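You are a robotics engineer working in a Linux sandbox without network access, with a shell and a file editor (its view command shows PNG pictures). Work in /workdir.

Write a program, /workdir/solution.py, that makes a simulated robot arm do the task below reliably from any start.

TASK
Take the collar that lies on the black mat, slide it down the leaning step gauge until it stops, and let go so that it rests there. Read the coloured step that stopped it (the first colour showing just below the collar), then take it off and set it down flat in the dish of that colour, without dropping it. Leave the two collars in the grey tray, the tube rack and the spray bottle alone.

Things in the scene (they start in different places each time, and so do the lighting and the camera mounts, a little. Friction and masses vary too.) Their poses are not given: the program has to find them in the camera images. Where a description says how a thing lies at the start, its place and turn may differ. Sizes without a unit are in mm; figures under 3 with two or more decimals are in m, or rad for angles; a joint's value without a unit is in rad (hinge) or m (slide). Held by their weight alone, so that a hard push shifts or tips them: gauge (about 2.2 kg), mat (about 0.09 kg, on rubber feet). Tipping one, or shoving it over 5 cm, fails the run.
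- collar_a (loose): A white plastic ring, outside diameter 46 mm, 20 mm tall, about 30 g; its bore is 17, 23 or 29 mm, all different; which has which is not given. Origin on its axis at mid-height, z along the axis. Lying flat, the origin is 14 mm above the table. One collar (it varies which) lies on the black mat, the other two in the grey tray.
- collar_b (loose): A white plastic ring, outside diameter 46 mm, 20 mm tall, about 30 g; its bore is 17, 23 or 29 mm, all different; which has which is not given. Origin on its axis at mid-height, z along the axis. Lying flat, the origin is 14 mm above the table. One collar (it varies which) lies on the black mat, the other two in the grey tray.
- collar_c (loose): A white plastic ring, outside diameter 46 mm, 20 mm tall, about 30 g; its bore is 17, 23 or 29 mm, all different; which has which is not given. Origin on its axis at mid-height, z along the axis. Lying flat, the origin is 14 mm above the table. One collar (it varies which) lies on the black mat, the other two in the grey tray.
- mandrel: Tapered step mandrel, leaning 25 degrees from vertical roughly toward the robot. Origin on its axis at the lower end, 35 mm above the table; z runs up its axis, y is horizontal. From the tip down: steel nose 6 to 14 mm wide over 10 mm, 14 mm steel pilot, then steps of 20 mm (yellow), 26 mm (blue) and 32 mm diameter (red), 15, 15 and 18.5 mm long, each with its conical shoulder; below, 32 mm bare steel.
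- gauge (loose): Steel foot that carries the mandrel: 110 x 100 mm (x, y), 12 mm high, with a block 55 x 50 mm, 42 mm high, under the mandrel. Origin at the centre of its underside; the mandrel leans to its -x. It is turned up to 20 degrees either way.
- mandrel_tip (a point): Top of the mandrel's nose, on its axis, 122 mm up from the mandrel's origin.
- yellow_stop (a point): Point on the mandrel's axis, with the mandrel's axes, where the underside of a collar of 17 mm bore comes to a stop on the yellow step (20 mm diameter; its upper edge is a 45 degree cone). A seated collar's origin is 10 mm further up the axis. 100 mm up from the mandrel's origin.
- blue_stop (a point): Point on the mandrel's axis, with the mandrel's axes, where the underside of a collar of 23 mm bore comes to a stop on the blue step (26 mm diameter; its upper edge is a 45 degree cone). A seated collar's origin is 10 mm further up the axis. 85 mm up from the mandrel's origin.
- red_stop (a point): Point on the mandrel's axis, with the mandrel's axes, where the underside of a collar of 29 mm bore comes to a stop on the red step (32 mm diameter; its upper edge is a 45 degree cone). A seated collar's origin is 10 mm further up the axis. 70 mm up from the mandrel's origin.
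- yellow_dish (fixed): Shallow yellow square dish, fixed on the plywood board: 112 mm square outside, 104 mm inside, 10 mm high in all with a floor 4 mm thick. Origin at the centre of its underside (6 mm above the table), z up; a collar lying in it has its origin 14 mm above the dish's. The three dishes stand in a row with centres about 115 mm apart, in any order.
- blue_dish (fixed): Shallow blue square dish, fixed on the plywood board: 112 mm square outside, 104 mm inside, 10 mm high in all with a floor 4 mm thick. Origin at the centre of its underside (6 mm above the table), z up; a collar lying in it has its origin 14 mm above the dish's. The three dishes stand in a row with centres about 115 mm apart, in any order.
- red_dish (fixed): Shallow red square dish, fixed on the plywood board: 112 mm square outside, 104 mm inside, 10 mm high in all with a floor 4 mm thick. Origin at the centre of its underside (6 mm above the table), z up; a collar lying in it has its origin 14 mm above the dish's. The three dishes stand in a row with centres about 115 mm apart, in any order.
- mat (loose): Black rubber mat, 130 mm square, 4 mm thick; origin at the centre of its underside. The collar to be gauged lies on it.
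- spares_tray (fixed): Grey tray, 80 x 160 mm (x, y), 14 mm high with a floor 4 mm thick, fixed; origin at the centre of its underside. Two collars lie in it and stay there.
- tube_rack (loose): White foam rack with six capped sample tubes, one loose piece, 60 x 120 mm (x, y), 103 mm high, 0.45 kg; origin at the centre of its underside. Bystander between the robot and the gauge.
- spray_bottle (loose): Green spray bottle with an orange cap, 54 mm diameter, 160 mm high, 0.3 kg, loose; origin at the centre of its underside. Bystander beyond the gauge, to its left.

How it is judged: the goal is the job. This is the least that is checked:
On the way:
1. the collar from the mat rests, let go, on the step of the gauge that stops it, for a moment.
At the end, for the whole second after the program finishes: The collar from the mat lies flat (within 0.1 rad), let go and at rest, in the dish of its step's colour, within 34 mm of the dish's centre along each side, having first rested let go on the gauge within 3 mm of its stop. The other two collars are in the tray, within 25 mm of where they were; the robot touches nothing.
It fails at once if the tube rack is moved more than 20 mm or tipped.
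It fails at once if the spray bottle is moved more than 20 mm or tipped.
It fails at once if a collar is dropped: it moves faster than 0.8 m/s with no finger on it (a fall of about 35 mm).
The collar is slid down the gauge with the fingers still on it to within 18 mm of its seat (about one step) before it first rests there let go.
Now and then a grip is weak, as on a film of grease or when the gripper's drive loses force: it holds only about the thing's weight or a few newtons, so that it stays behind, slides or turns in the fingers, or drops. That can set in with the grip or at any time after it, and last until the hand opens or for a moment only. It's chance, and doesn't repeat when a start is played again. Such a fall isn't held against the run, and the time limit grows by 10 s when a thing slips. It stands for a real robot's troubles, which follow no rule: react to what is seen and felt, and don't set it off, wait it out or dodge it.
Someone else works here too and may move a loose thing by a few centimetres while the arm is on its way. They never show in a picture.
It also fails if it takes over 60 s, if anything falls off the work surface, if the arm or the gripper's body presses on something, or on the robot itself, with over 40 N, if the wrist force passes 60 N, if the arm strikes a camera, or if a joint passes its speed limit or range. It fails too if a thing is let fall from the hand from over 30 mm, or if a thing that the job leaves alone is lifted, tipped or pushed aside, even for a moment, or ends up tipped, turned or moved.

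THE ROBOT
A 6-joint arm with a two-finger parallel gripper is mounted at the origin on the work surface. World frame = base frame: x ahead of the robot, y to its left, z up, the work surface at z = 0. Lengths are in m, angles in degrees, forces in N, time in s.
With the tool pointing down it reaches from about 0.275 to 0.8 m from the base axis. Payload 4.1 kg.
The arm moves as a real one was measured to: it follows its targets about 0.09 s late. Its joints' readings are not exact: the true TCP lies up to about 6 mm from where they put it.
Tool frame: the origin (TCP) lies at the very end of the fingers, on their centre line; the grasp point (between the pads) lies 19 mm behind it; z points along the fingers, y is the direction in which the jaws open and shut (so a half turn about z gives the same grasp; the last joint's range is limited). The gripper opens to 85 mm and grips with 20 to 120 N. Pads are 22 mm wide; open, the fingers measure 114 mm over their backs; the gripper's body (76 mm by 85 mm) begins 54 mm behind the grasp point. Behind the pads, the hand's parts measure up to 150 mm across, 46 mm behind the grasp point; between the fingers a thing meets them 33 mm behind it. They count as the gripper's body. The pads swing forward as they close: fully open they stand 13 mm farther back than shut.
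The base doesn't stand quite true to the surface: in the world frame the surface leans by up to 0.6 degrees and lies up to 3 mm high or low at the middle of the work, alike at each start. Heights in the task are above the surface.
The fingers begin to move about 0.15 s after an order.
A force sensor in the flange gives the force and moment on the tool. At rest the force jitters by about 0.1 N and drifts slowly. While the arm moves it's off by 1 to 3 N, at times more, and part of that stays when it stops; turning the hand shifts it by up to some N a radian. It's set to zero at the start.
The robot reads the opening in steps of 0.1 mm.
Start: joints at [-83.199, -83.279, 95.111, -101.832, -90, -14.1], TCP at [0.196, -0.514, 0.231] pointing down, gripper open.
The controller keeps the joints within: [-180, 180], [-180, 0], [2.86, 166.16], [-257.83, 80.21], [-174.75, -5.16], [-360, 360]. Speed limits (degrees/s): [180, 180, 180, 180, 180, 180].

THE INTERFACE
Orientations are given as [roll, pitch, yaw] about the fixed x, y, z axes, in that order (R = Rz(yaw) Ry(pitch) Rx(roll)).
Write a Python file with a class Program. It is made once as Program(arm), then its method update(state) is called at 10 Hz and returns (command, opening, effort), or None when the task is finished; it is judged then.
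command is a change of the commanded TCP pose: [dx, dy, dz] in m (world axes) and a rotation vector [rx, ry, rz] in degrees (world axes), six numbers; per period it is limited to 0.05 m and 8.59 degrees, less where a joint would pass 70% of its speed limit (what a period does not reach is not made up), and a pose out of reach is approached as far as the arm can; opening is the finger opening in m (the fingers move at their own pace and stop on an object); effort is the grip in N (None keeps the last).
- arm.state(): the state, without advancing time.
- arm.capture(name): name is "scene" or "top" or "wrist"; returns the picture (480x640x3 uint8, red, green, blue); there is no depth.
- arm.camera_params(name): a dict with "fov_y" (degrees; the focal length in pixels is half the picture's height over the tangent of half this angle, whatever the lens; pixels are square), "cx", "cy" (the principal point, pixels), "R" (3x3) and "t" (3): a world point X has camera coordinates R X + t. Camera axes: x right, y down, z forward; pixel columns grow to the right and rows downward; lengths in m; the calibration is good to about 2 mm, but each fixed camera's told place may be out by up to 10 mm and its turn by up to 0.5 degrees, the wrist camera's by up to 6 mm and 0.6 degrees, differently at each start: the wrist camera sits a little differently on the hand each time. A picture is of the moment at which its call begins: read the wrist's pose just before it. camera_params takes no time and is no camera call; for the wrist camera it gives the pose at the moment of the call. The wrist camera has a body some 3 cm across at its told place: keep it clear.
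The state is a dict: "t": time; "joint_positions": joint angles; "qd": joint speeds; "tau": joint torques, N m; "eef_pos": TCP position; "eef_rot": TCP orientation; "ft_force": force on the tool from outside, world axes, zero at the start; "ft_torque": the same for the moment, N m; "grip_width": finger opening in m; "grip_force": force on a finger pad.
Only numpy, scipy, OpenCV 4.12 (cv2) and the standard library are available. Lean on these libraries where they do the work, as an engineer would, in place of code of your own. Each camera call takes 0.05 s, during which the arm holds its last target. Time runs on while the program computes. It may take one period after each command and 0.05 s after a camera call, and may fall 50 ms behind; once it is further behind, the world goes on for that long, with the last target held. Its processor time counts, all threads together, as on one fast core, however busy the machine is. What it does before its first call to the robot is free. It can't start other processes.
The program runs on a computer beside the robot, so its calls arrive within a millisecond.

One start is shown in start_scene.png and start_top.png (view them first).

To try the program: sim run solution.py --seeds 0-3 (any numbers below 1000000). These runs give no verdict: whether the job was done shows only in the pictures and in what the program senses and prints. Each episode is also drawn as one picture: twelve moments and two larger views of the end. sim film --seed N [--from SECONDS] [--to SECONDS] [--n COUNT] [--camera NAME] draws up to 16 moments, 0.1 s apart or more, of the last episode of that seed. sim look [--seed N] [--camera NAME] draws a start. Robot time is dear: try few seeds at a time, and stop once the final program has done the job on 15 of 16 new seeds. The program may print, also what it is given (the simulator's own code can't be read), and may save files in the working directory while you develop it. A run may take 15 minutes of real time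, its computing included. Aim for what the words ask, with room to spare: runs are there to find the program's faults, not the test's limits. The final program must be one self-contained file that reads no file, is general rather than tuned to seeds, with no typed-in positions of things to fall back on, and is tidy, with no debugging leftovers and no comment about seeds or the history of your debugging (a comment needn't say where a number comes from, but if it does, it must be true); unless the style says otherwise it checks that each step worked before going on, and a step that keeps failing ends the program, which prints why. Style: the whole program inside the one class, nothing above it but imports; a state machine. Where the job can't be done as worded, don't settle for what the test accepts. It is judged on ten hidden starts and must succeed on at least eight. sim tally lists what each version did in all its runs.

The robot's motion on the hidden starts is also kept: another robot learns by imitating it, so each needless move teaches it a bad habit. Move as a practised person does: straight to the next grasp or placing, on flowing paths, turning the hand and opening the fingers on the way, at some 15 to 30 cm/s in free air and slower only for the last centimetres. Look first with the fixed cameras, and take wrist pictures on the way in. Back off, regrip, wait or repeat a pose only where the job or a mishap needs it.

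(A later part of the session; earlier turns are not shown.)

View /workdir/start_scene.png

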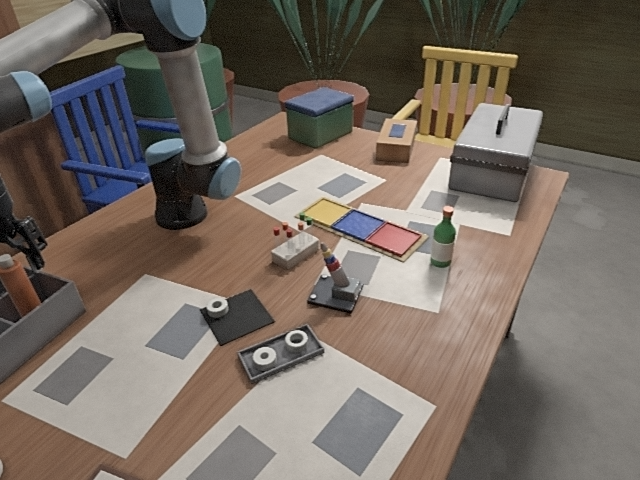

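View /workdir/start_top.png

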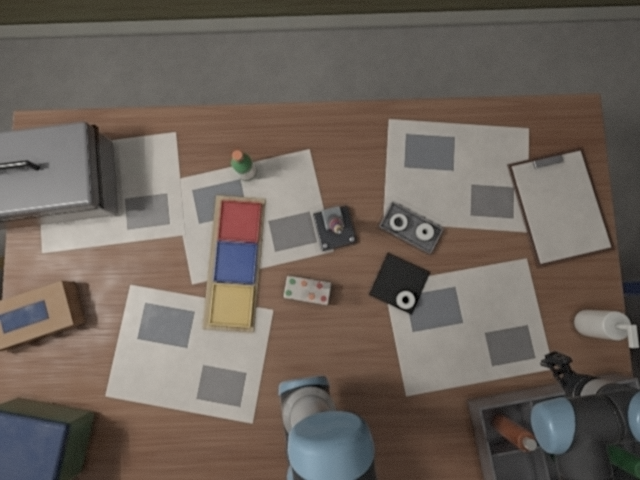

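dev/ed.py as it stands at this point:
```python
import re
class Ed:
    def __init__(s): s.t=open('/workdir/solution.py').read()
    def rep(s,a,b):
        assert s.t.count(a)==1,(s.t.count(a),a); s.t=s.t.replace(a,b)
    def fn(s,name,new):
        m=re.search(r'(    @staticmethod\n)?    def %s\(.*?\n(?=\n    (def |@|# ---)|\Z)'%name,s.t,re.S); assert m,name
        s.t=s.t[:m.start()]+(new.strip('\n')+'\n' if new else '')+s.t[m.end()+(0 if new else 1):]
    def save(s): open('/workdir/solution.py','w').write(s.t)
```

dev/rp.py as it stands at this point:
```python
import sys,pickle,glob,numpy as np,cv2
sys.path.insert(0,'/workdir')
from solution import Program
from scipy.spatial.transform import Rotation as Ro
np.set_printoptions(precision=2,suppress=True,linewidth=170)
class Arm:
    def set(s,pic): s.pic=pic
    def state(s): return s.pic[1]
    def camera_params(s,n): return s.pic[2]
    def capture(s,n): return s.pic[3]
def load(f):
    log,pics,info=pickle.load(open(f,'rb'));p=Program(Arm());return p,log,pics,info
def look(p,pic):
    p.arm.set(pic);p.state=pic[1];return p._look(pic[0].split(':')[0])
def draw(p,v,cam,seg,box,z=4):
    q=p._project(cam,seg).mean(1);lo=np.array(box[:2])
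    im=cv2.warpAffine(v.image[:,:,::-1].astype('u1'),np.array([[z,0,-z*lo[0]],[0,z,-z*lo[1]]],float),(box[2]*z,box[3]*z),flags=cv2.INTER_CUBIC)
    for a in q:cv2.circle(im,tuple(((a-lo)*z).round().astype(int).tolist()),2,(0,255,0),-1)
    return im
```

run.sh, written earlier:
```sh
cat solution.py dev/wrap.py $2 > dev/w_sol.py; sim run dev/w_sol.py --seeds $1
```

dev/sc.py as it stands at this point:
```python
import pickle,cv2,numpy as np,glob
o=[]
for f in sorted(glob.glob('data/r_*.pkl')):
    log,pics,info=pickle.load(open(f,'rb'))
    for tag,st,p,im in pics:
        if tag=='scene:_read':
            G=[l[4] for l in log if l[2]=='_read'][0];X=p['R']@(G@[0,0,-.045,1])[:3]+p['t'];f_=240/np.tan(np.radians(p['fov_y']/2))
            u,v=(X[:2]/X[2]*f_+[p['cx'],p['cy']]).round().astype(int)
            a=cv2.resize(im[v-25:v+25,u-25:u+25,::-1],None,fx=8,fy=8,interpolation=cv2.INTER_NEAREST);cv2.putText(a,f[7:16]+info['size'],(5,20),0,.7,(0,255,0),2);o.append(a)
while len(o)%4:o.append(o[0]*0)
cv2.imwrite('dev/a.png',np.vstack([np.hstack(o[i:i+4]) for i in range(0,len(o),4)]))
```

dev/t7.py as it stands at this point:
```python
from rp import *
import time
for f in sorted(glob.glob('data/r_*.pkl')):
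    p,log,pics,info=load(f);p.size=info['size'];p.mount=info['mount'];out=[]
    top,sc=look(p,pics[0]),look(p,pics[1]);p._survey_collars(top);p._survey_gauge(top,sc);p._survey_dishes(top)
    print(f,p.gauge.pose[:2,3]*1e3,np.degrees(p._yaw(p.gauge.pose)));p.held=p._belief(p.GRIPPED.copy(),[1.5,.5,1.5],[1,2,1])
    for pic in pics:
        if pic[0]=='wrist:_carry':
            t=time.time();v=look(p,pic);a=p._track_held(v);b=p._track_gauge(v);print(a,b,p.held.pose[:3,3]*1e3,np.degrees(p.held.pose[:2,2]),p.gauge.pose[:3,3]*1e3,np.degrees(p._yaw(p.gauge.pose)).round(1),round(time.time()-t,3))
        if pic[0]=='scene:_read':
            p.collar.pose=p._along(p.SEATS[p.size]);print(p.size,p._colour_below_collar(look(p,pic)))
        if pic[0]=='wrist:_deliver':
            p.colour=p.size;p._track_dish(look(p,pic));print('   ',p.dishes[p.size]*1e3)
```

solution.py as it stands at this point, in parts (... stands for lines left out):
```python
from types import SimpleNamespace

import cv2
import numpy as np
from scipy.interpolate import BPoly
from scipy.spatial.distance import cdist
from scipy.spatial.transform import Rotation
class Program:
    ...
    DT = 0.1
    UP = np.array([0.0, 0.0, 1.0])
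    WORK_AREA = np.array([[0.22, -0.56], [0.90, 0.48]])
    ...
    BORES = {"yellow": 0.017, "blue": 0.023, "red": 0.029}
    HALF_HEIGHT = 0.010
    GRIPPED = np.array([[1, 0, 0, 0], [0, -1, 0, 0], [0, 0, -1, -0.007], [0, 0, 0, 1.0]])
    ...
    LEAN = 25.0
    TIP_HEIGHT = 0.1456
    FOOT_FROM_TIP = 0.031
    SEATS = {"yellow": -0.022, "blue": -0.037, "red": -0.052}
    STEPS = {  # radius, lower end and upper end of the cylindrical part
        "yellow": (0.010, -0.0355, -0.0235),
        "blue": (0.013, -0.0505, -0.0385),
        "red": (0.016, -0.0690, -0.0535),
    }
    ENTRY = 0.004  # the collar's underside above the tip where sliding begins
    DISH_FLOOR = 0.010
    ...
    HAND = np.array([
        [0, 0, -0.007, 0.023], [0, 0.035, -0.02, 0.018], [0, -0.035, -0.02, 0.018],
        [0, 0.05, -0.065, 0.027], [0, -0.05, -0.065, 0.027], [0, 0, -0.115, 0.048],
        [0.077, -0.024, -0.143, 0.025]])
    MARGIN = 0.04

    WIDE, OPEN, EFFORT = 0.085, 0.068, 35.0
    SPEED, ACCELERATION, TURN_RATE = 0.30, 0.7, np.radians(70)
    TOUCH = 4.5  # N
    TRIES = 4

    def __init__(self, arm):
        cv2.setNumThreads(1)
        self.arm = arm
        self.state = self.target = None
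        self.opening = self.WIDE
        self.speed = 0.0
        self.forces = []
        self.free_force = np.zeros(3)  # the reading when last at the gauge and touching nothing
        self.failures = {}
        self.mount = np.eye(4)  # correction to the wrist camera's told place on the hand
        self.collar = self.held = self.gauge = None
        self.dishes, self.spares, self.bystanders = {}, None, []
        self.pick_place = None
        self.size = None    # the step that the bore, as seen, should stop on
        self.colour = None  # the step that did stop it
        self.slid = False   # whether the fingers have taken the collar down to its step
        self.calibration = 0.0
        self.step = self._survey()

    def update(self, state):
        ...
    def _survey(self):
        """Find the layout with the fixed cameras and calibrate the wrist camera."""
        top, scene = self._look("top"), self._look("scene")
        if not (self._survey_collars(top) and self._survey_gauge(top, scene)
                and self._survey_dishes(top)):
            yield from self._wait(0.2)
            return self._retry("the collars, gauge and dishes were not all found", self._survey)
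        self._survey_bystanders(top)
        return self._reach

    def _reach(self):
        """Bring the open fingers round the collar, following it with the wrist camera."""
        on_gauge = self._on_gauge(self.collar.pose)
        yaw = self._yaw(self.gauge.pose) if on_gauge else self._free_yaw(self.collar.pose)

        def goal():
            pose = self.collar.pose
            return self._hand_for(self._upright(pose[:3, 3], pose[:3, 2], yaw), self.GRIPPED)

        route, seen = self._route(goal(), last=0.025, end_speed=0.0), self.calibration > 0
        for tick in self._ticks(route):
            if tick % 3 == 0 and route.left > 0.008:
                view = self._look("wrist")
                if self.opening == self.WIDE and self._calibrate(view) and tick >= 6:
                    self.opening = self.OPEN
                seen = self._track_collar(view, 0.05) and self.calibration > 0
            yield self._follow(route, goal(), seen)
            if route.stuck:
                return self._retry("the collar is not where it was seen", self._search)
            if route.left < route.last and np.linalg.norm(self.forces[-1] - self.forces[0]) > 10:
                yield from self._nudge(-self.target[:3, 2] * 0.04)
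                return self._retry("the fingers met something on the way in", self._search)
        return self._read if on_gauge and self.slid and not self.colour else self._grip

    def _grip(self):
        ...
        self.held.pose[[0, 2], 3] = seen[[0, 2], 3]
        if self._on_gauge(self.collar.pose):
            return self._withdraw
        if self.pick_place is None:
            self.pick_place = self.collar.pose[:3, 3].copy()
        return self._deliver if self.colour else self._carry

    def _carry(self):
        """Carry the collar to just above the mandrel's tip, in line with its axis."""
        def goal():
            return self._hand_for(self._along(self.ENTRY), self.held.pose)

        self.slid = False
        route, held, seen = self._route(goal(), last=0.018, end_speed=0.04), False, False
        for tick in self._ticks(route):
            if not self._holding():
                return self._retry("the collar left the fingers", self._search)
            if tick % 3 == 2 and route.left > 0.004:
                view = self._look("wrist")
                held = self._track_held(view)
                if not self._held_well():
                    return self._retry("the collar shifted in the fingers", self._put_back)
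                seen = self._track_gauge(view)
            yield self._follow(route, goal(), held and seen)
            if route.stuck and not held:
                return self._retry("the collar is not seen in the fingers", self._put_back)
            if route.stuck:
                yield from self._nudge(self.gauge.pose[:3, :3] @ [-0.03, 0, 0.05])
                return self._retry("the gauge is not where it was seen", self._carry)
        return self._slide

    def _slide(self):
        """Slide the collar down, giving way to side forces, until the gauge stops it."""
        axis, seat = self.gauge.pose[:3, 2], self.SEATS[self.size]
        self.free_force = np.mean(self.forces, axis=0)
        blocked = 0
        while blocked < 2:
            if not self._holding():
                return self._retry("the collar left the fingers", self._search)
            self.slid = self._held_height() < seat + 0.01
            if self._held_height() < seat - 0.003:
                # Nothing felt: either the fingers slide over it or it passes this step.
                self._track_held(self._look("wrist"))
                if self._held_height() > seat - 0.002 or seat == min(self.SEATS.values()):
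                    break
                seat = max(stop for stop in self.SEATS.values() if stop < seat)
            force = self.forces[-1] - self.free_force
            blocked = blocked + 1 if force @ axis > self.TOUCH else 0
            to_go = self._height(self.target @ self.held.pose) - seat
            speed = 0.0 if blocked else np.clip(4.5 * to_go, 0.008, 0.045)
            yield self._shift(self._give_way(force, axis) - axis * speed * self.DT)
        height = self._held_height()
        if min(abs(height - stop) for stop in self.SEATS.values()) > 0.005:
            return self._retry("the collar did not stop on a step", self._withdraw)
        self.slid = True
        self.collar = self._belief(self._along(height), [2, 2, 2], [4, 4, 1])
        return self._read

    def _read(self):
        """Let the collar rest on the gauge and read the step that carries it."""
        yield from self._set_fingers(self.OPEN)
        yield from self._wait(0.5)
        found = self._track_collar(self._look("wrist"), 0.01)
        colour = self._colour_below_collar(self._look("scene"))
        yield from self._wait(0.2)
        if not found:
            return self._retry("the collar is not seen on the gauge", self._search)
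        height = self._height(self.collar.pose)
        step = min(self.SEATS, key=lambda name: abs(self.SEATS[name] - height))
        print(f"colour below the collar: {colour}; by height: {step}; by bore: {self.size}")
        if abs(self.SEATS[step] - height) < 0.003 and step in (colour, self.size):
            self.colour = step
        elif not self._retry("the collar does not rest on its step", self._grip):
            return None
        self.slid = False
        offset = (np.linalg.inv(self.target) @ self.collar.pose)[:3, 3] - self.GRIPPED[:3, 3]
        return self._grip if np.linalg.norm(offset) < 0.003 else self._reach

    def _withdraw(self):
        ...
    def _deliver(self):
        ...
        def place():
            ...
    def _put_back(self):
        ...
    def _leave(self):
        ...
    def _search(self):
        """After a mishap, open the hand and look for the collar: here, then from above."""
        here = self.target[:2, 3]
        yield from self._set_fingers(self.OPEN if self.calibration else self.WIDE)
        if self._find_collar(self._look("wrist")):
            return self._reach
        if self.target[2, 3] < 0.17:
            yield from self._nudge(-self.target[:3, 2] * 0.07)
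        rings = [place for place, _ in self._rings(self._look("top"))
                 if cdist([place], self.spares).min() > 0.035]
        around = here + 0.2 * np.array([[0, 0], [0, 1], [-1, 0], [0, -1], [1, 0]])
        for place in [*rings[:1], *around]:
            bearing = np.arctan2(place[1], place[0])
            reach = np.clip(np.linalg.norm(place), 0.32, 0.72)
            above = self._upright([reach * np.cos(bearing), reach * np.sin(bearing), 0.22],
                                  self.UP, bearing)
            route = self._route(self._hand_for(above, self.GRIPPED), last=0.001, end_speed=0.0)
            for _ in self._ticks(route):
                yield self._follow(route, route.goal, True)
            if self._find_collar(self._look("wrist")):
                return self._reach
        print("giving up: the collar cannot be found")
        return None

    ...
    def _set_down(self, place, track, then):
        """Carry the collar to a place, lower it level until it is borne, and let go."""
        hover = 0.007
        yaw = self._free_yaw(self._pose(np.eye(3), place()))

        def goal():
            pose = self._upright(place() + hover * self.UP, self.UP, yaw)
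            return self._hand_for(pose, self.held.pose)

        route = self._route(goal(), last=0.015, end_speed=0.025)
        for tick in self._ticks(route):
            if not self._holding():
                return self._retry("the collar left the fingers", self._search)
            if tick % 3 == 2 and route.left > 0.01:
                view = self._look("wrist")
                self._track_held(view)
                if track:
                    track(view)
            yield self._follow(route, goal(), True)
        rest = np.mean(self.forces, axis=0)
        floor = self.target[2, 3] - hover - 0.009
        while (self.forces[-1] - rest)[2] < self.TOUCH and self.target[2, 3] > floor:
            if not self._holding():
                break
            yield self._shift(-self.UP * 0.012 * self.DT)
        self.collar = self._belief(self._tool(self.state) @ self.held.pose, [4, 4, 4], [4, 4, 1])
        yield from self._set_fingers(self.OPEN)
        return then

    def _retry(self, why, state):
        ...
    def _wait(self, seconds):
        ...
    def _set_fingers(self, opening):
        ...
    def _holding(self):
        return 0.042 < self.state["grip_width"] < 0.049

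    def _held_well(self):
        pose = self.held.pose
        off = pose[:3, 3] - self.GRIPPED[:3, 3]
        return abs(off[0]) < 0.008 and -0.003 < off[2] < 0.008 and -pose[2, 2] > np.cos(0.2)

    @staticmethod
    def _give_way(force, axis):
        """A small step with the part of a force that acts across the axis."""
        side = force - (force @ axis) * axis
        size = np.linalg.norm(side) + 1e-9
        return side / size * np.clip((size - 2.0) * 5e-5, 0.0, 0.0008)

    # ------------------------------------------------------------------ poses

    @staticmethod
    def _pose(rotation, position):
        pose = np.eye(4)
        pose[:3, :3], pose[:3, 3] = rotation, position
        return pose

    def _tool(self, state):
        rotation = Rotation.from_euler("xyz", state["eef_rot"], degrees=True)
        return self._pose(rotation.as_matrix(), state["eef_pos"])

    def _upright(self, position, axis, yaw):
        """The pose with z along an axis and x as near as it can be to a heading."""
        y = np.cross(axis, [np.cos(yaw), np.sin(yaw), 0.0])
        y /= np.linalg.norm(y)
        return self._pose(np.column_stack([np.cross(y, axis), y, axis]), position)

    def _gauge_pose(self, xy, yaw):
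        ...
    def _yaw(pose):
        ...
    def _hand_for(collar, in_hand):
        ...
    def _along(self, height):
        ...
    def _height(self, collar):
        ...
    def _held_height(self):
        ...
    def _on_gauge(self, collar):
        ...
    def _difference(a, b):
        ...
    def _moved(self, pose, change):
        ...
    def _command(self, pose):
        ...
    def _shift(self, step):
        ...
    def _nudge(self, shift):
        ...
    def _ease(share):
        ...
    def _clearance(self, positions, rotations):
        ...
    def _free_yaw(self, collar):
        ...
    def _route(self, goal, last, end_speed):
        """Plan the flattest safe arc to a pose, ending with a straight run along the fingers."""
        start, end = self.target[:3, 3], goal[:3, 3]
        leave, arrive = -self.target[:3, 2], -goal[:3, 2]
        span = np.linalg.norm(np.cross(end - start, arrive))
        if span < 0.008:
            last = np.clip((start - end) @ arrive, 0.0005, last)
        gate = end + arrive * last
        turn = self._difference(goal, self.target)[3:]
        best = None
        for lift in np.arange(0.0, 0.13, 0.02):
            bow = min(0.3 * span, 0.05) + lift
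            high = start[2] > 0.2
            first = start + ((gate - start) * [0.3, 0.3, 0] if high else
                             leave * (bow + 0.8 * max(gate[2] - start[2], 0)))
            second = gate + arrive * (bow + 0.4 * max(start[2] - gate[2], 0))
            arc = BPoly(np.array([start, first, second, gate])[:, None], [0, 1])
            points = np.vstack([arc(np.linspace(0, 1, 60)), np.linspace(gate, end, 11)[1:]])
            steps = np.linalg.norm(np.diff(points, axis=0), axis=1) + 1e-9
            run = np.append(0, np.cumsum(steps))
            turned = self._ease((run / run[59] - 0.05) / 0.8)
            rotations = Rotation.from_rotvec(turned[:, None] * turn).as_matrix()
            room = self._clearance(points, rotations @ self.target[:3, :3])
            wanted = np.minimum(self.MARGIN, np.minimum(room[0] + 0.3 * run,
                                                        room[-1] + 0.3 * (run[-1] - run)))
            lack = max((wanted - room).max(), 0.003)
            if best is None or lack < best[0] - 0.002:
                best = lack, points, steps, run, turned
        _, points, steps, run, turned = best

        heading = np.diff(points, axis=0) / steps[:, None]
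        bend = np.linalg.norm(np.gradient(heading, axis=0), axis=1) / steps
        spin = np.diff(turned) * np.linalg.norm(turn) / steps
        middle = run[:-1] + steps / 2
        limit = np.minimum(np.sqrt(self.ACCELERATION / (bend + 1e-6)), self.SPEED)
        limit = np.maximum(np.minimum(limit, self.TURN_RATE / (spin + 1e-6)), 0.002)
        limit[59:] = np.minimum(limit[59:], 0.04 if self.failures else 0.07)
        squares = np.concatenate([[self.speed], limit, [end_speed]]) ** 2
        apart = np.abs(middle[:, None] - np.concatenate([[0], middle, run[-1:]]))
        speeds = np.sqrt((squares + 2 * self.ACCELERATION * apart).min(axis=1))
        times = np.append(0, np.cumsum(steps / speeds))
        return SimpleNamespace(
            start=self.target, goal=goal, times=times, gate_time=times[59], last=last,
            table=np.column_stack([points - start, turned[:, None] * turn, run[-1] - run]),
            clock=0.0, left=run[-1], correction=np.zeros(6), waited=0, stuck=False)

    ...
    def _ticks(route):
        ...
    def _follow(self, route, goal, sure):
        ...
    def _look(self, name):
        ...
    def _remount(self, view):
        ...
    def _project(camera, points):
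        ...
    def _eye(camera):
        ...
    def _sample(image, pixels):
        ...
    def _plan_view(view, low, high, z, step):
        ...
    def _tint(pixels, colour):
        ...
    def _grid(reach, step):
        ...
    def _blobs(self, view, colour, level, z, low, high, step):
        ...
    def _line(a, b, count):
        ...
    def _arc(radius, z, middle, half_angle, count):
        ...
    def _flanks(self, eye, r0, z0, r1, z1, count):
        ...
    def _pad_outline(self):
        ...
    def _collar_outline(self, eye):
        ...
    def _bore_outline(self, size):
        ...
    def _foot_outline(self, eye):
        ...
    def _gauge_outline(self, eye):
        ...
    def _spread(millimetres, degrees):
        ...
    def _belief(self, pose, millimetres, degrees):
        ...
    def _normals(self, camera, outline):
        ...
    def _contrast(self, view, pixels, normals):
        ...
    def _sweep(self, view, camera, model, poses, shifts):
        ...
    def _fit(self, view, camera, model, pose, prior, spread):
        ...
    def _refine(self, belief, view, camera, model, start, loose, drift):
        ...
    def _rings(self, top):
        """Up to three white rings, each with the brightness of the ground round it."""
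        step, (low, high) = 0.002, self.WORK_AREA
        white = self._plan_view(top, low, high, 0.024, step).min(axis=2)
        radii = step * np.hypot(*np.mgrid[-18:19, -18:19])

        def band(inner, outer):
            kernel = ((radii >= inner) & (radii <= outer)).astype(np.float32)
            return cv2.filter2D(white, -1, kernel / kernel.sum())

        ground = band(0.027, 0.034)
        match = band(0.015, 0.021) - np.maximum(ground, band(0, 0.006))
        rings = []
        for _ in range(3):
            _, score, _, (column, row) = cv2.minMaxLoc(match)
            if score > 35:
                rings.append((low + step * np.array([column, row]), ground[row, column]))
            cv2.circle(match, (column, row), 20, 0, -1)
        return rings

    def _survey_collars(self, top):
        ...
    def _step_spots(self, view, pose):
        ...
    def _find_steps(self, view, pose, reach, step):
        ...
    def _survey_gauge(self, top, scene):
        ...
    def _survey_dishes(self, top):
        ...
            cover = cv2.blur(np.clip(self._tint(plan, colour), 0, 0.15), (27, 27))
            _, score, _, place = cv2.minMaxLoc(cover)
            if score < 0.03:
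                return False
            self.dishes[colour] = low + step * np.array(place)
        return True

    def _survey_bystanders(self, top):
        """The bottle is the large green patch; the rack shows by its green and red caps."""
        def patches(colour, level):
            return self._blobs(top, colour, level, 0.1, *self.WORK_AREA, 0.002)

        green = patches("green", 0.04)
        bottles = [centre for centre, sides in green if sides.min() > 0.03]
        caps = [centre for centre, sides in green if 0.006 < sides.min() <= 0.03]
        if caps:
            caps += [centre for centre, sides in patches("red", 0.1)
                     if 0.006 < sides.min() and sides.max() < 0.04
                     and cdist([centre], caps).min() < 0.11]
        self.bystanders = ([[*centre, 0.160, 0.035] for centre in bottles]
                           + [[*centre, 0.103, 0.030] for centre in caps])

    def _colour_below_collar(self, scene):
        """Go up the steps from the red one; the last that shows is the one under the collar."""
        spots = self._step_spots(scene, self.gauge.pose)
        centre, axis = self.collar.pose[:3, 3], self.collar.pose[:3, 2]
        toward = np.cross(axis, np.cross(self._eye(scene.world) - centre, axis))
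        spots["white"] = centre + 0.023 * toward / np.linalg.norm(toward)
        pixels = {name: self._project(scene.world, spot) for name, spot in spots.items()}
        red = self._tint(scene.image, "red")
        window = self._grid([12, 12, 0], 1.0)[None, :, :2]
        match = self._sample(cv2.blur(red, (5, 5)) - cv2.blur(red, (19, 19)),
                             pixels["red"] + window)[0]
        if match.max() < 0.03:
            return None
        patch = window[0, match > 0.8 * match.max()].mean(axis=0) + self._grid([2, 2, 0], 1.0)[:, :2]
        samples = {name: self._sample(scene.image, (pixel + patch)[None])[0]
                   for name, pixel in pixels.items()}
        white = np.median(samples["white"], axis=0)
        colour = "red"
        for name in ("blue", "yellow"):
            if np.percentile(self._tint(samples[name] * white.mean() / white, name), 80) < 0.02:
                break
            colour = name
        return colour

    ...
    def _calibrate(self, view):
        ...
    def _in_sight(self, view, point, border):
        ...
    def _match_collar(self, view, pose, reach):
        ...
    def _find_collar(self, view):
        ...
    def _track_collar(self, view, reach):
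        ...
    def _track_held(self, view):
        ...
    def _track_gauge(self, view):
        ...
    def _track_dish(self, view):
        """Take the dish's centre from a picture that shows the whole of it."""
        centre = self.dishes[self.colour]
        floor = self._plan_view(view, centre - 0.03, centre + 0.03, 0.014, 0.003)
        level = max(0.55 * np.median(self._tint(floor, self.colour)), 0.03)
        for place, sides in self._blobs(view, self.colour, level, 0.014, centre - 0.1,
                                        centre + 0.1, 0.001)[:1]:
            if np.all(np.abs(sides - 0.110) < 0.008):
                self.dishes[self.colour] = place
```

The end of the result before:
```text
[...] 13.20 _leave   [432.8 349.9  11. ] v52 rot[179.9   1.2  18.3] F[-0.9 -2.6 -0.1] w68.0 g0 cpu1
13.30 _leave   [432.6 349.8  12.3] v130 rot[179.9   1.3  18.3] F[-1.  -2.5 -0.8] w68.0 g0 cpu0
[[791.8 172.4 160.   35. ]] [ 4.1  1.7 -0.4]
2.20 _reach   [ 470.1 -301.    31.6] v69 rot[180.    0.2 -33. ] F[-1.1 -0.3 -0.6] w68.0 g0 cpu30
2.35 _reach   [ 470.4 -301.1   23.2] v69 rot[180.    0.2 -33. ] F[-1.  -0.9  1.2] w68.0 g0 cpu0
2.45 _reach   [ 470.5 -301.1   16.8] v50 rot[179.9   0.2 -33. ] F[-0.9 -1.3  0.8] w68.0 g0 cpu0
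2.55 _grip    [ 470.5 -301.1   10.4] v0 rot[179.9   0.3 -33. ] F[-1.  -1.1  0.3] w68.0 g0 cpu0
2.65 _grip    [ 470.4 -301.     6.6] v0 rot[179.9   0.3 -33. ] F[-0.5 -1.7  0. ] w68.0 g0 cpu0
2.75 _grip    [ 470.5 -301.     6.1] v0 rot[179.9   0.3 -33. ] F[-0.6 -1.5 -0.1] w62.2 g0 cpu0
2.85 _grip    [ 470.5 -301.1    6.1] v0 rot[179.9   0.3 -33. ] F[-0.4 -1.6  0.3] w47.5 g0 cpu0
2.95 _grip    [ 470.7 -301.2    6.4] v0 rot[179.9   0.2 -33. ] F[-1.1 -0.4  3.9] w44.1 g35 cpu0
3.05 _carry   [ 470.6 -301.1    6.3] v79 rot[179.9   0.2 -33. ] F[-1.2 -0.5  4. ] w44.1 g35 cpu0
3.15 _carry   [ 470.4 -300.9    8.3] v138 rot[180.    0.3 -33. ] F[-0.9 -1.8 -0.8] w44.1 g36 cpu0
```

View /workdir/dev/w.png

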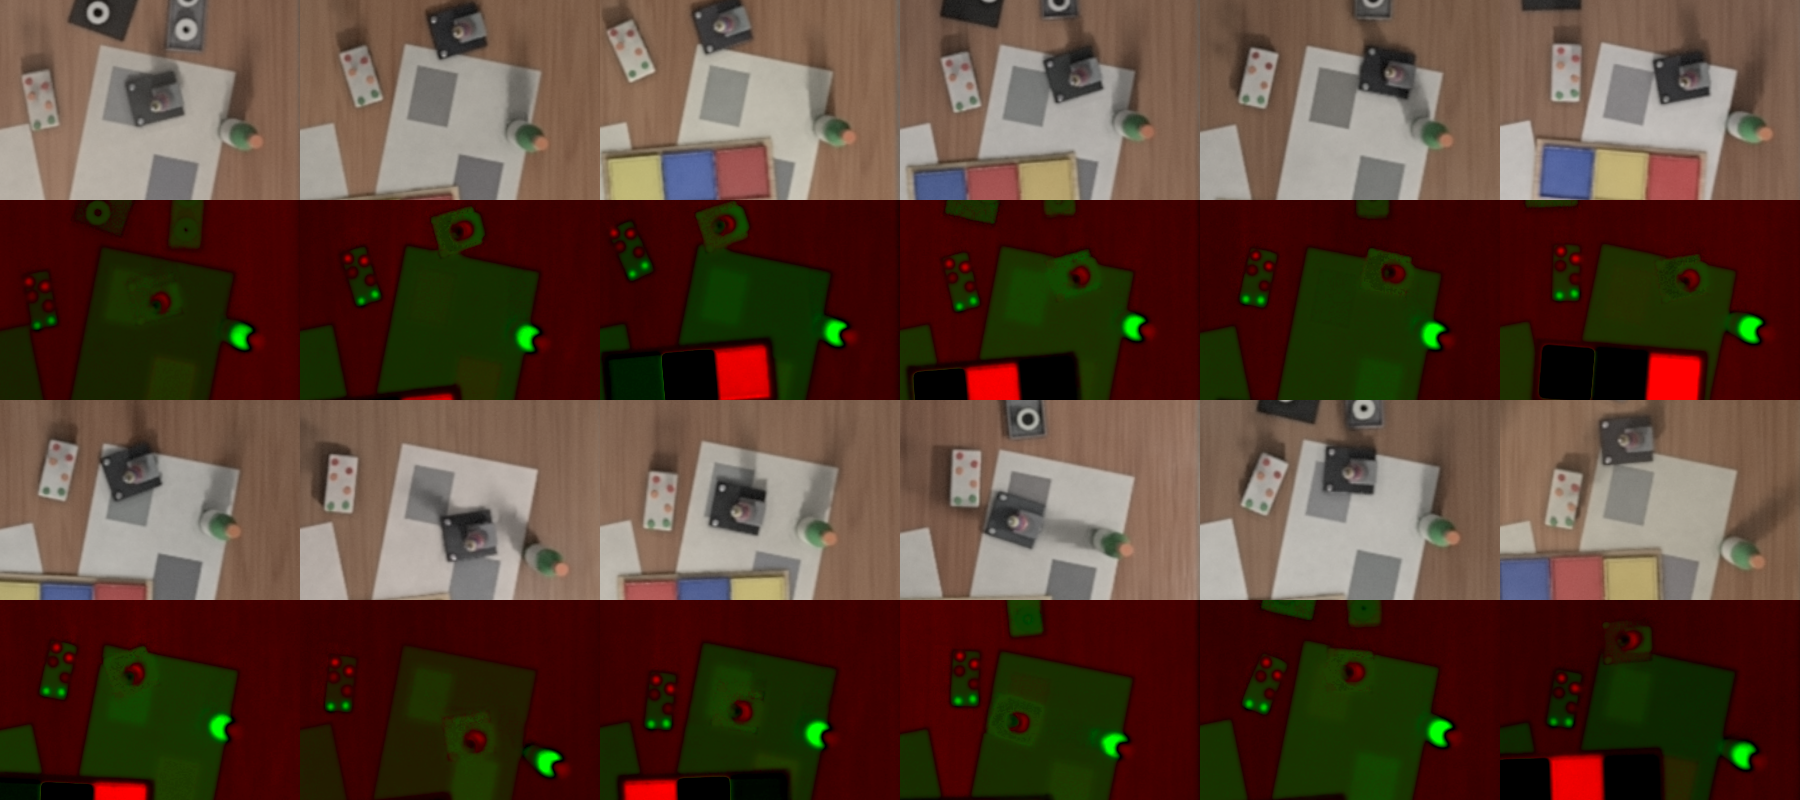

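```bash
cd /workdir; python3 - <<'E'
import sys;sys.path.insert(0,'dev')
from ed import Ed
e=Ed()
e.fn('_carry','''
    def _carry(self):
        """Carry the collar to just above the mandrel's tip, in line with its axis."""
        def goal():
            return self._hand_for(self._along(self.ENTRY), self.held.pose)

        self.slid = False
        route, held, seen = self._route(goal(), last=0.018, end_speed=0.04), False, False
        aside = np.zeros(6)
        for look in self._periods(route):
            if not self._holding():
                return self._retry("the collar left the fingers", self._search)
            if look:
                view = self._look("wrist")
                held = self._track_held(view)
                if not self._held_well():
                    return self._retry("the collar shifted in the fingers", self._put_back)
                seen = self._track_gauge(view)
                # A gauge that was moved may be hidden by the collar: peer round it.
                hidden = route.left < 0.06 and not seen
                aside[:3] = self.gauge.pose[:3, :3] @ [-0.03, 0, 0.02] if hidden else 0
            yield self._follow(route, self._moved(goal(), aside), held and seen)
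            if route.stuck and not held:
                return self._retry("the collar is not seen in the fingers", self._put_back)
            if route.stuck:
                yield from self._nudge(self.UP * 0.05)
                return self._retry("the gauge is not where it was seen", self._carry)
        return self._slide
''')
e.rep('''        for tick in self._ticks(route):
            if tick % 3 == 0 and route.left > 0.008:
                view = self._look("wrist")
                if self.opening == self.WIDE and self._calibrate(view) and tick >= 6:
''','''        for look in self._periods(route):
            if look:
                view = self._look("wrist")
                if self.opening == self.WIDE and self._calibrate(view) and route.clock > 0.4:
''')
e.rep('''        for tick in self._ticks(route):
            if not self._holding():
                return self._retry("the collar left the fingers", self._search)
            if tick % 3 == 2 and route.left > 0.01:
''','''        for look in self._periods(route):
            if not self._holding():
                return self._retry("the collar left the fingers", self._search)
            if look and route.left > 0.05:
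''')
e.rep("for _ in self._ticks(route)","for _ in self._periods(route)")
e.fn('_ticks','''
    @staticmethod
    def _periods(route):
        """For each period on a route, whether a wrist picture is due: more often near the end."""
        since = 0
        while route.clock < route.times[-1]:
            since += 1
            due = since >= (2 if route.left < 0.04 else 3) and route.left > 0.006
            since = 0 if due else since
            yield due
''')
e.rep('''            if self._held_height() < seat - 0.003:
                # Nothing felt: either the fingers slide over it or it passes this step.
                self._track_held(self._look("wrist"))
                if self._held_height() > seat - 0.002 or seat == min(self.SEATS.values()):
''','''            if self._held_height() < seat - 0.005 and not blocked:
                # No stop felt: either the fingers slide over the collar or it passes this step.
                self._track_held(self._look("wrist"))
                if self._held_height() > seat - 0.004 or seat == min(self.SEATS.values()):
''')
e.rep("for stop in self.SEATS.values()) > 0.005:","for stop in self.SEATS.values()) > 0.006:")
e.rep("- height) < 0.003 and step","- height) < 0.005 and step")
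e.rep("return self._grip if np.linalg.norm(offset) < 0.003 else self._reach","return self._grip if np.all(np.abs(offset) < [0.005, 0.003, 0.003]) else self._reach")
e.rep("0.042 < self.state[\"grip_width\"] < 0.049","0.040 < self.state[\"grip_width\"] < 0.050")
e.rep("hover = 0.007","hover = 0.006")
e.rep('''        rest = np.mean(self.forces, axis=0)
        floor = self.target[2, 3] - hover - 0.009
        while (self.forces[-1] - rest)[2] < self.TOUCH and self.target[2, 3] > floor:
            if not self._holding():
                break
            yield self._shift(-self.UP * 0.012 * self.DT)
        self.collar = self._belief(self._tool(self.state) @ self.held.pose, [4, 4, 4], [4, 4, 1])
''','''        self.free_force = np.mean(self.forces, axis=0)
        lowest = self.target[2, 3] - hover - 0.007
        while self._holding() and self.target[2, 3] > lowest:
            if (self.forces[-1] - self.free_force)[2] > self.TOUCH:
                break
            yield self._shift(-self.UP * 0.01 * self.DT)
        self.collar = self._belief(self._tool(self.state) @ self.held.pose, [4, 4, 4], [4, 4, 1])
        self.opening = self.OPEN
        yield self._command(self._tool(self.state))
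''')
e.rep("TOUCH = 4.5","TOUCH = 3.5")
e.rep("the reading when last at the gauge and touching nothing","the reading just before a contact is looked for")
e.rep('''        for lift in np.arange(0.0, 0.13, 0.02):
            bow = min(0.3 * span, 0.05) + lift
            high = start[2] > 0.2
            first = start + ((gate - start) * [0.3, 0.3, 0] if high else
                             leave * (bow + 0.8 * max(gate[2] - start[2], 0)))
            second = gate + arrive * (bow + 0.4 * max(start[2] - gate[2], 0))
''','''        bow, climb = min(0.3 * span, 0.05), gate[2] - start[2]
        for rise, fall in sorted(product((0.0, 0.035, 0.07, 0.12), repeat=2), key=sum):
            if start[2] > 0.2:
                first = start + (gate - start) * [0.3, 0.3, 0] + rise * self.UP
            else:
                first = start + leave * (bow + rise + 0.8 * max(climb, 0))
            second = gate + arrive * (bow + fall + 0.4 * max(-climb, 0))
''')
e.rep('''            lack = max((wanted - room).max(), 0.003)
            if best is None or lack < best[0] - 0.002:
                best = lack, points, steps, run, turned
''','''            cost = max((wanted - room).max(), 0.005) + 0.1 * (rise + fall)
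            if best is None or cost < best[0]:
                best = cost, points, steps, run, turned
            if np.all(room > wanted - 0.005):
                break
''')
e.rep("from types import","from itertools import product\nfrom types import")
e.rep('''        rings = []
        for _ in range(3):
            _, score, _, (column, row) = cv2.minMaxLoc(match)
            if score > 35:
                rings.append((low + step * np.array([column, row]), ground[row, column]))
            cv2.circle(match, (column, row), 20, 0, -1)
        return rings
''','''        return [(low + step * np.array(peak), ground[peak[::-1]])
                for peak in self._peaks(match, 3, 35, 20)]
''')
e.fn('_blobs','''
    @staticmethod
    def _peaks(scores, count, level, gap):
        """Columns and rows of the highest few peaks above a level; blanks them in the scores."""
        peaks = []
        for _ in range(count):
            _, score, _, peak = cv2.minMaxLoc(scores)
            if score > level:
                peaks.append(peak)
                cv2.circle(scores, peak, gap, 0, -1)
        return peaks
''')
e.fn('_survey_bystanders','''
    def _survey_bystanders(self, top):
        """The bottle is the large green patch; the rack shows by its green and red caps."""
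        step, (low, high) = 0.002, self.WORK_AREA
        plan = self._plan_view(top, low, high, 0.1, step)
        green, red = (np.maximum(self._tint(plan, colour), 0) for colour in ("green", "red"))
        bottles = self._peaks(cv2.blur(green, (19, 19)), 1, 0.02, 0)
        green, red = (cv2.blur(tint, (5, 5)) - cv2.blur(tint, (15, 15)) for tint in (green, red))
        for peak in bottles:
            cv2.circle(green, peak, 35, 0, -1)
        caps = self._peaks(green, 2, 0.008, 9)
        if caps:
            caps += self._peaks(red * cv2.circle(np.zeros_like(red), caps[0], 48, 1, -1), 2, 0.02, 9)
        self.bystanders = ([[*(low + step * np.array(peak)), 0.160, 0.035] for peak in bottles]
                           + [[*(low + step * np.array(peak)), 0.103, 0.025] for peak in caps])
''')
e.rep('''        samples = {name: self._sample(scene.image, (pixel + patch)[None])[0]
                   for name, pixel in pixels.items()}
        white = np.median(samples["white"], axis=0)
        colour = "red"
        for name in ("blue", "yellow"):
            if np.percentile(self._tint(samples[name] * white.mean() / white, name), 80) < 0.02:
                break
            colour = name
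        return colour
''','''        warmth = {}
        for name, pixel in pixels.items():
            rgb = self._sample(scene.image, (pixel + patch)[None])[0]
            warmth[name] = rgb @ [0.5, 0.5, -1] / (rgb.sum(axis=1) + 30)
        white = np.median(warmth["white"])
        if np.percentile(warmth["blue"], 20) > white - 0.013:
            return "red"
        return "yellow" if np.percentile(warmth["yellow"], 80) > white + 0.013 else "blue"
''')
e.rep('''        for place, sides in self._blobs(view, self.colour, level, 0.014, centre - 0.1,
                                        centre + 0.1, 0.001)[:1]:
            if np.all(np.abs(sides - 0.110) < 0.008):
                self.dishes[self.colour] = place
''','''        plan = self._plan_view(view, centre - 0.1, centre + 0.1, 0.014, 0.001)
        mask = (self._tint(plan, self.colour) > level).astype(np.uint8)
        patches, _ = cv2.findContours(mask, cv2.RETR_EXTERNAL, cv2.CHAIN_APPROX_SIMPLE)
        if patches:
            middle, sides, _ = cv2.minAreaRect(max(patches, key=cv2.contourArea))
            if all(102 < side < 118 for side in sides):
                self.dishes[self.colour] = centre - 0.1 + np.array(middle) / 1000
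''')
e.save()
E
cat > dev/t10.py <<'E'
from rp import *
for f in sorted(glob.glob('data/r_*.pkl')):
    p,log,pics,info=load(f);p.size=p.colour=info['size'];p.mount=info['mount']
    top=look(p,pics[0]);p._survey_bystanders(top);p._survey_dishes(top);d0=p.dishes[p.size]
    o=[]
    for pic in pics:
        if pic[0]=='wrist:_deliver':p._track_dish(look(p,pic));o.append(((p.dishes[p.size]-d0)*1e3).round().tolist())
        if pic[0]=='scene:_read':
            p.gauge=p._belief([l[4] for l in log if l[2]=='_read'][0],[1]*3,[1]*3);p.collar=p._belief(p._along(p.SEATS[p.size]),[1]*3,[1]*3);c=p._colour_below_collar(look(p,pic))
    print(f[7:16],p.size,c,(np.array(p.bystanders)[:,:2]*1e3).round().astype(int).tolist(),o,'zmin %.1f'%min(l[0]['eef_pos'][2]*1e3 for l in log if l[2]=='_deliver'))
E
python3 dev/t10.py
cat > dev/h_drop.py <<'E'

# development only: open the fingers for a moment at a random point of a carry, to test the recovery
def _hook(s, st):
    if not hasattr(s, 'plan') and s.pics:
        r = np.random.default_rng(int(abs(s.pics[0][2]['t'][0]) * 1e7)); s.plan = [r.choice(['_carry', '_deliver']), int(r.integers(2, 18)), 0]
    if hasattr(s, 'plan') and s.step and s.step.__name__ == s.plan[0]: s.plan[2] += 1
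_u = Program.update
def _upd(s, st):
    r = _u(s, st)
    if r is not None and hasattr(s, 'plan') and s.plan[1] <= s.plan[2] < s.plan[1] + 2 and s.step.__name__ == s.plan[0]:
        print('let go', s.plan, st['t'], st['eef_pos'] * 1e3); return r[0], 0.049, r[2]
    return r
Program.HOOK = _hook; Program.update = _upd
E
sh dev/run.sh 20-23 dev/h_drop.py
```

```text
0091_5584 blue blue [[778, 122], [402, 90], [374, 100], [388, 22], [358, 12]] [[0.0, 0.0], [0.0, 0.0], [-5.0, -1.0], [-5.0, 0.0], [-4.0, -1.0]] zmin 10.9
0101_5531 yellow yellow [[752, 124], [448, 38], [422, 50], [428, -30], [394, -34]] [[0.0, 0.0], [0.0, 0.0], [0.0, 0.0], [-13.0, -3.0], [-13.0, -1.0], [-12.0, -1.0]] zmin 12.7
0183_5273 blue blue [[766, 114], [388, -20], [364, -4], [360, -84], [326, -86]] [[0.0, 0.0], [4.0, -2.0], [5.0, 2.0], [7.0, 4.0], [8.0, 1.0]] zmin 11.5
0305_5717 blue blue [[764, 102], [446, 50], [418, 62], [430, -16], [398, -24]] [[0.0, 0.0], [0.0, 0.0], [0.0, 0.0], [-3.0, 0.0], [-2.0, 0.0]] zmin 14.2
0310_5769 yellow yellow [[762, 118], [420, 50], [392, 48], [436, -18], [410, -40]] [[0.0, 0.0], [0.0, 0.0], [0.0, 0.0], [-11.0, -7.0], [-11.0, -6.0], [-10.0, -5.0], [-10.0, -5.0]] zmin 12.0
0376_5598 yellow yellow [[796, 106], [448, 36], [418, 40], [450, -34], [420, -48]] [[0.0, 0.0], [-1.0, 5.0], [-3.0, 6.0], [-3.0, 7.0]] zmin 10.1
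0435_5590 blue blue [[736, 102], [422, 34], [392, 30], [438, -36], [412, -56]] [[0.0, 0.0], [0.0, 0.0], [-8.0, 1.0], [-8.0, 2.0], [-8.0, 2.0]] zmin 12.1
0442_5508 red red [[794, 172], [390, 60], [360, 62], [370, -26], [398, -8]] [[0.0, 0.0], [0.0, 0.0], [-7.0, 1.0], [-7.0, 2.0], [-8.0, 2.0]] zmin 11.1
0514_5557 red red [[730, 116], [432, 96], [402, 98], [412, 8], [440, 26]] [[0.0, 0.0], [-3.0, 4.0], [-3.0, 5.0], [-3.0, 6.0], [-3.0, 5.0]] zmin 12.6
0531_5557 yellow yellow [[722, 138], [444, 46], [416, 50], [418, -38], [448, -22]] [[0.0, 0.0], [4.0, -13.0], [3.0, -11.0], [3.0, -11.0], [3.0, -11.0]] zmin 12.4
0554_5351 blue blue [[776, 112], [426, 64], [398, 56], [432, -26], [454, 0]] [[0.0, 0.0], [0.0, 0.0], [-7.0, 9.0], [-6.0, 9.0], [-6.0, 9.0]] zmin 13.8
0620_5698 blue blue [[782, 160], [436, 94], [406, 92], [450, 26], [422, 4]] [[0.0, 0.0], [0.0, 0.0], [-2.0, 2.0], [-2.0, 3.0], [-2.0, 4.0]] zmin 12.2
seed 20: ran (14.15 s)
  peaks (forces smoothed over 0.04 s; joint_speed as a share of its limit): {'wrist_N': 18.89, 'joint_speed': 0.26}; upsets: ['gauge was moved 26 mm at 4.2 s']
  printed:
    colour below the collar: red; by height: red; by bore: red
    let go [np.str_('_deliver'), 15, 15] 11.4 [364.2 231.9  31.3]
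    let go [np.str_('_deliver'), 15, 16] 11.5 [364.2 232.   25. ]
    done: the collar lies in the red dish
    key 0623_5639 max cpu 0.037 0.00_reach 2.55_grip 3.05_carry 5.40_slide 7.10_read 8.30_grip 8.80_withdraw 9.70_deliver 12.20_leave 12.80end
seed 21: ran (13.1 s)
  peaks (forces smoothed over 0.04 s; joint_speed as a share of its limit): {'wrist_N': 11.7, 'joint_speed': 0.36}
  printed:
    colour below the collar: yellow; by height: yellow; by bore: yellow
    let go [np.str_('_deliver'), 13, 13] 10.35 [696.  207.5  39.6]
    let go [np.str_('_deliver'), 13, 14] 10.45 [696.3 208.2  30.3]
    done: the collar lies in the yellow dish
    key 0576_5487 max cpu 0.041 0.00_reach 2.65_grip 3.15_carry 5.60_slide 6.80_read 7.90_grip 8.40_withdraw 8.90_deliver 11.15_leave 11.75end
seed 22: ran (20.05 s, 0.15 s of it while the program computed)
  peaks (forces smoothed over 0.04 s; joint_speed as a share of its limit): {'wrist_N': 12.12, 'joint_speed': 0.21}
  printed:
    3.2 s: the collar shifted in the fingers
    3.4 s: the collar left the fingers
    colour below the collar: yellow; by height: yellow; by bore: yellow
    let go [np.str_('_deliver'), 12, 12] 12.9167 [505.3 249.1 113. ]
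    let go [np.str_('_deliver'), 12, 13] 13.0167 [492.7 271.1  99.8]
    13.5 s: the collar left the fingers
    done: the collar lies in the yellow dish
    key 0332_5363 max cpu 0.114 0.00_reach 2.30_grip 3.00_carry 3.20_put_back 3.35_search 3.95_reach 4.87_grip 5.37_carry 8.32_slide 9.32_read 10.52_grip 11.02_withdraw 11.52_deliver 13.47_search 14.07_reach 15.50_grip 16.00_deliver 18.10_leave 18.70end
seed 23: ran (25.31 s, 0.86 s of it while the program computed)
  peaks (forces smoothed over 0.04 s; joint_speed as a share of its limit): {'wrist_N': 6.71, 'joint_speed': 0.51}; upsets: ['gauge was moved 27 mm at 4.3 s']
  printed:
    let go [np.str_('_carry'), 16, 16] 4.65 [594.1 -91.1 186.9]
    let go [np.str_('_carry'), 16, 17] 4.75 [612.  -67.7 186.8]
    5.2 s: the collar left the fingers
    13.9 s: the collar is not where it was seen
    giving up: the collar cannot be found
    key 0226_5659 max cpu 0.128 0.00_reach 2.30_grip 2.80_carry 5.15_search 10.10_reach 13.88_search 23.86end
seed 20 drawn, picture: /workdir/pics/film_32_20.png
seed 21 drawn, picture: /workdir/pics/film_32_21.png
seed 22 drawn, picture: /workdir/pics/film_32_22.png
seed 23 drawn, picture: /workdir/pics/film_32_23.png
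4 run
```

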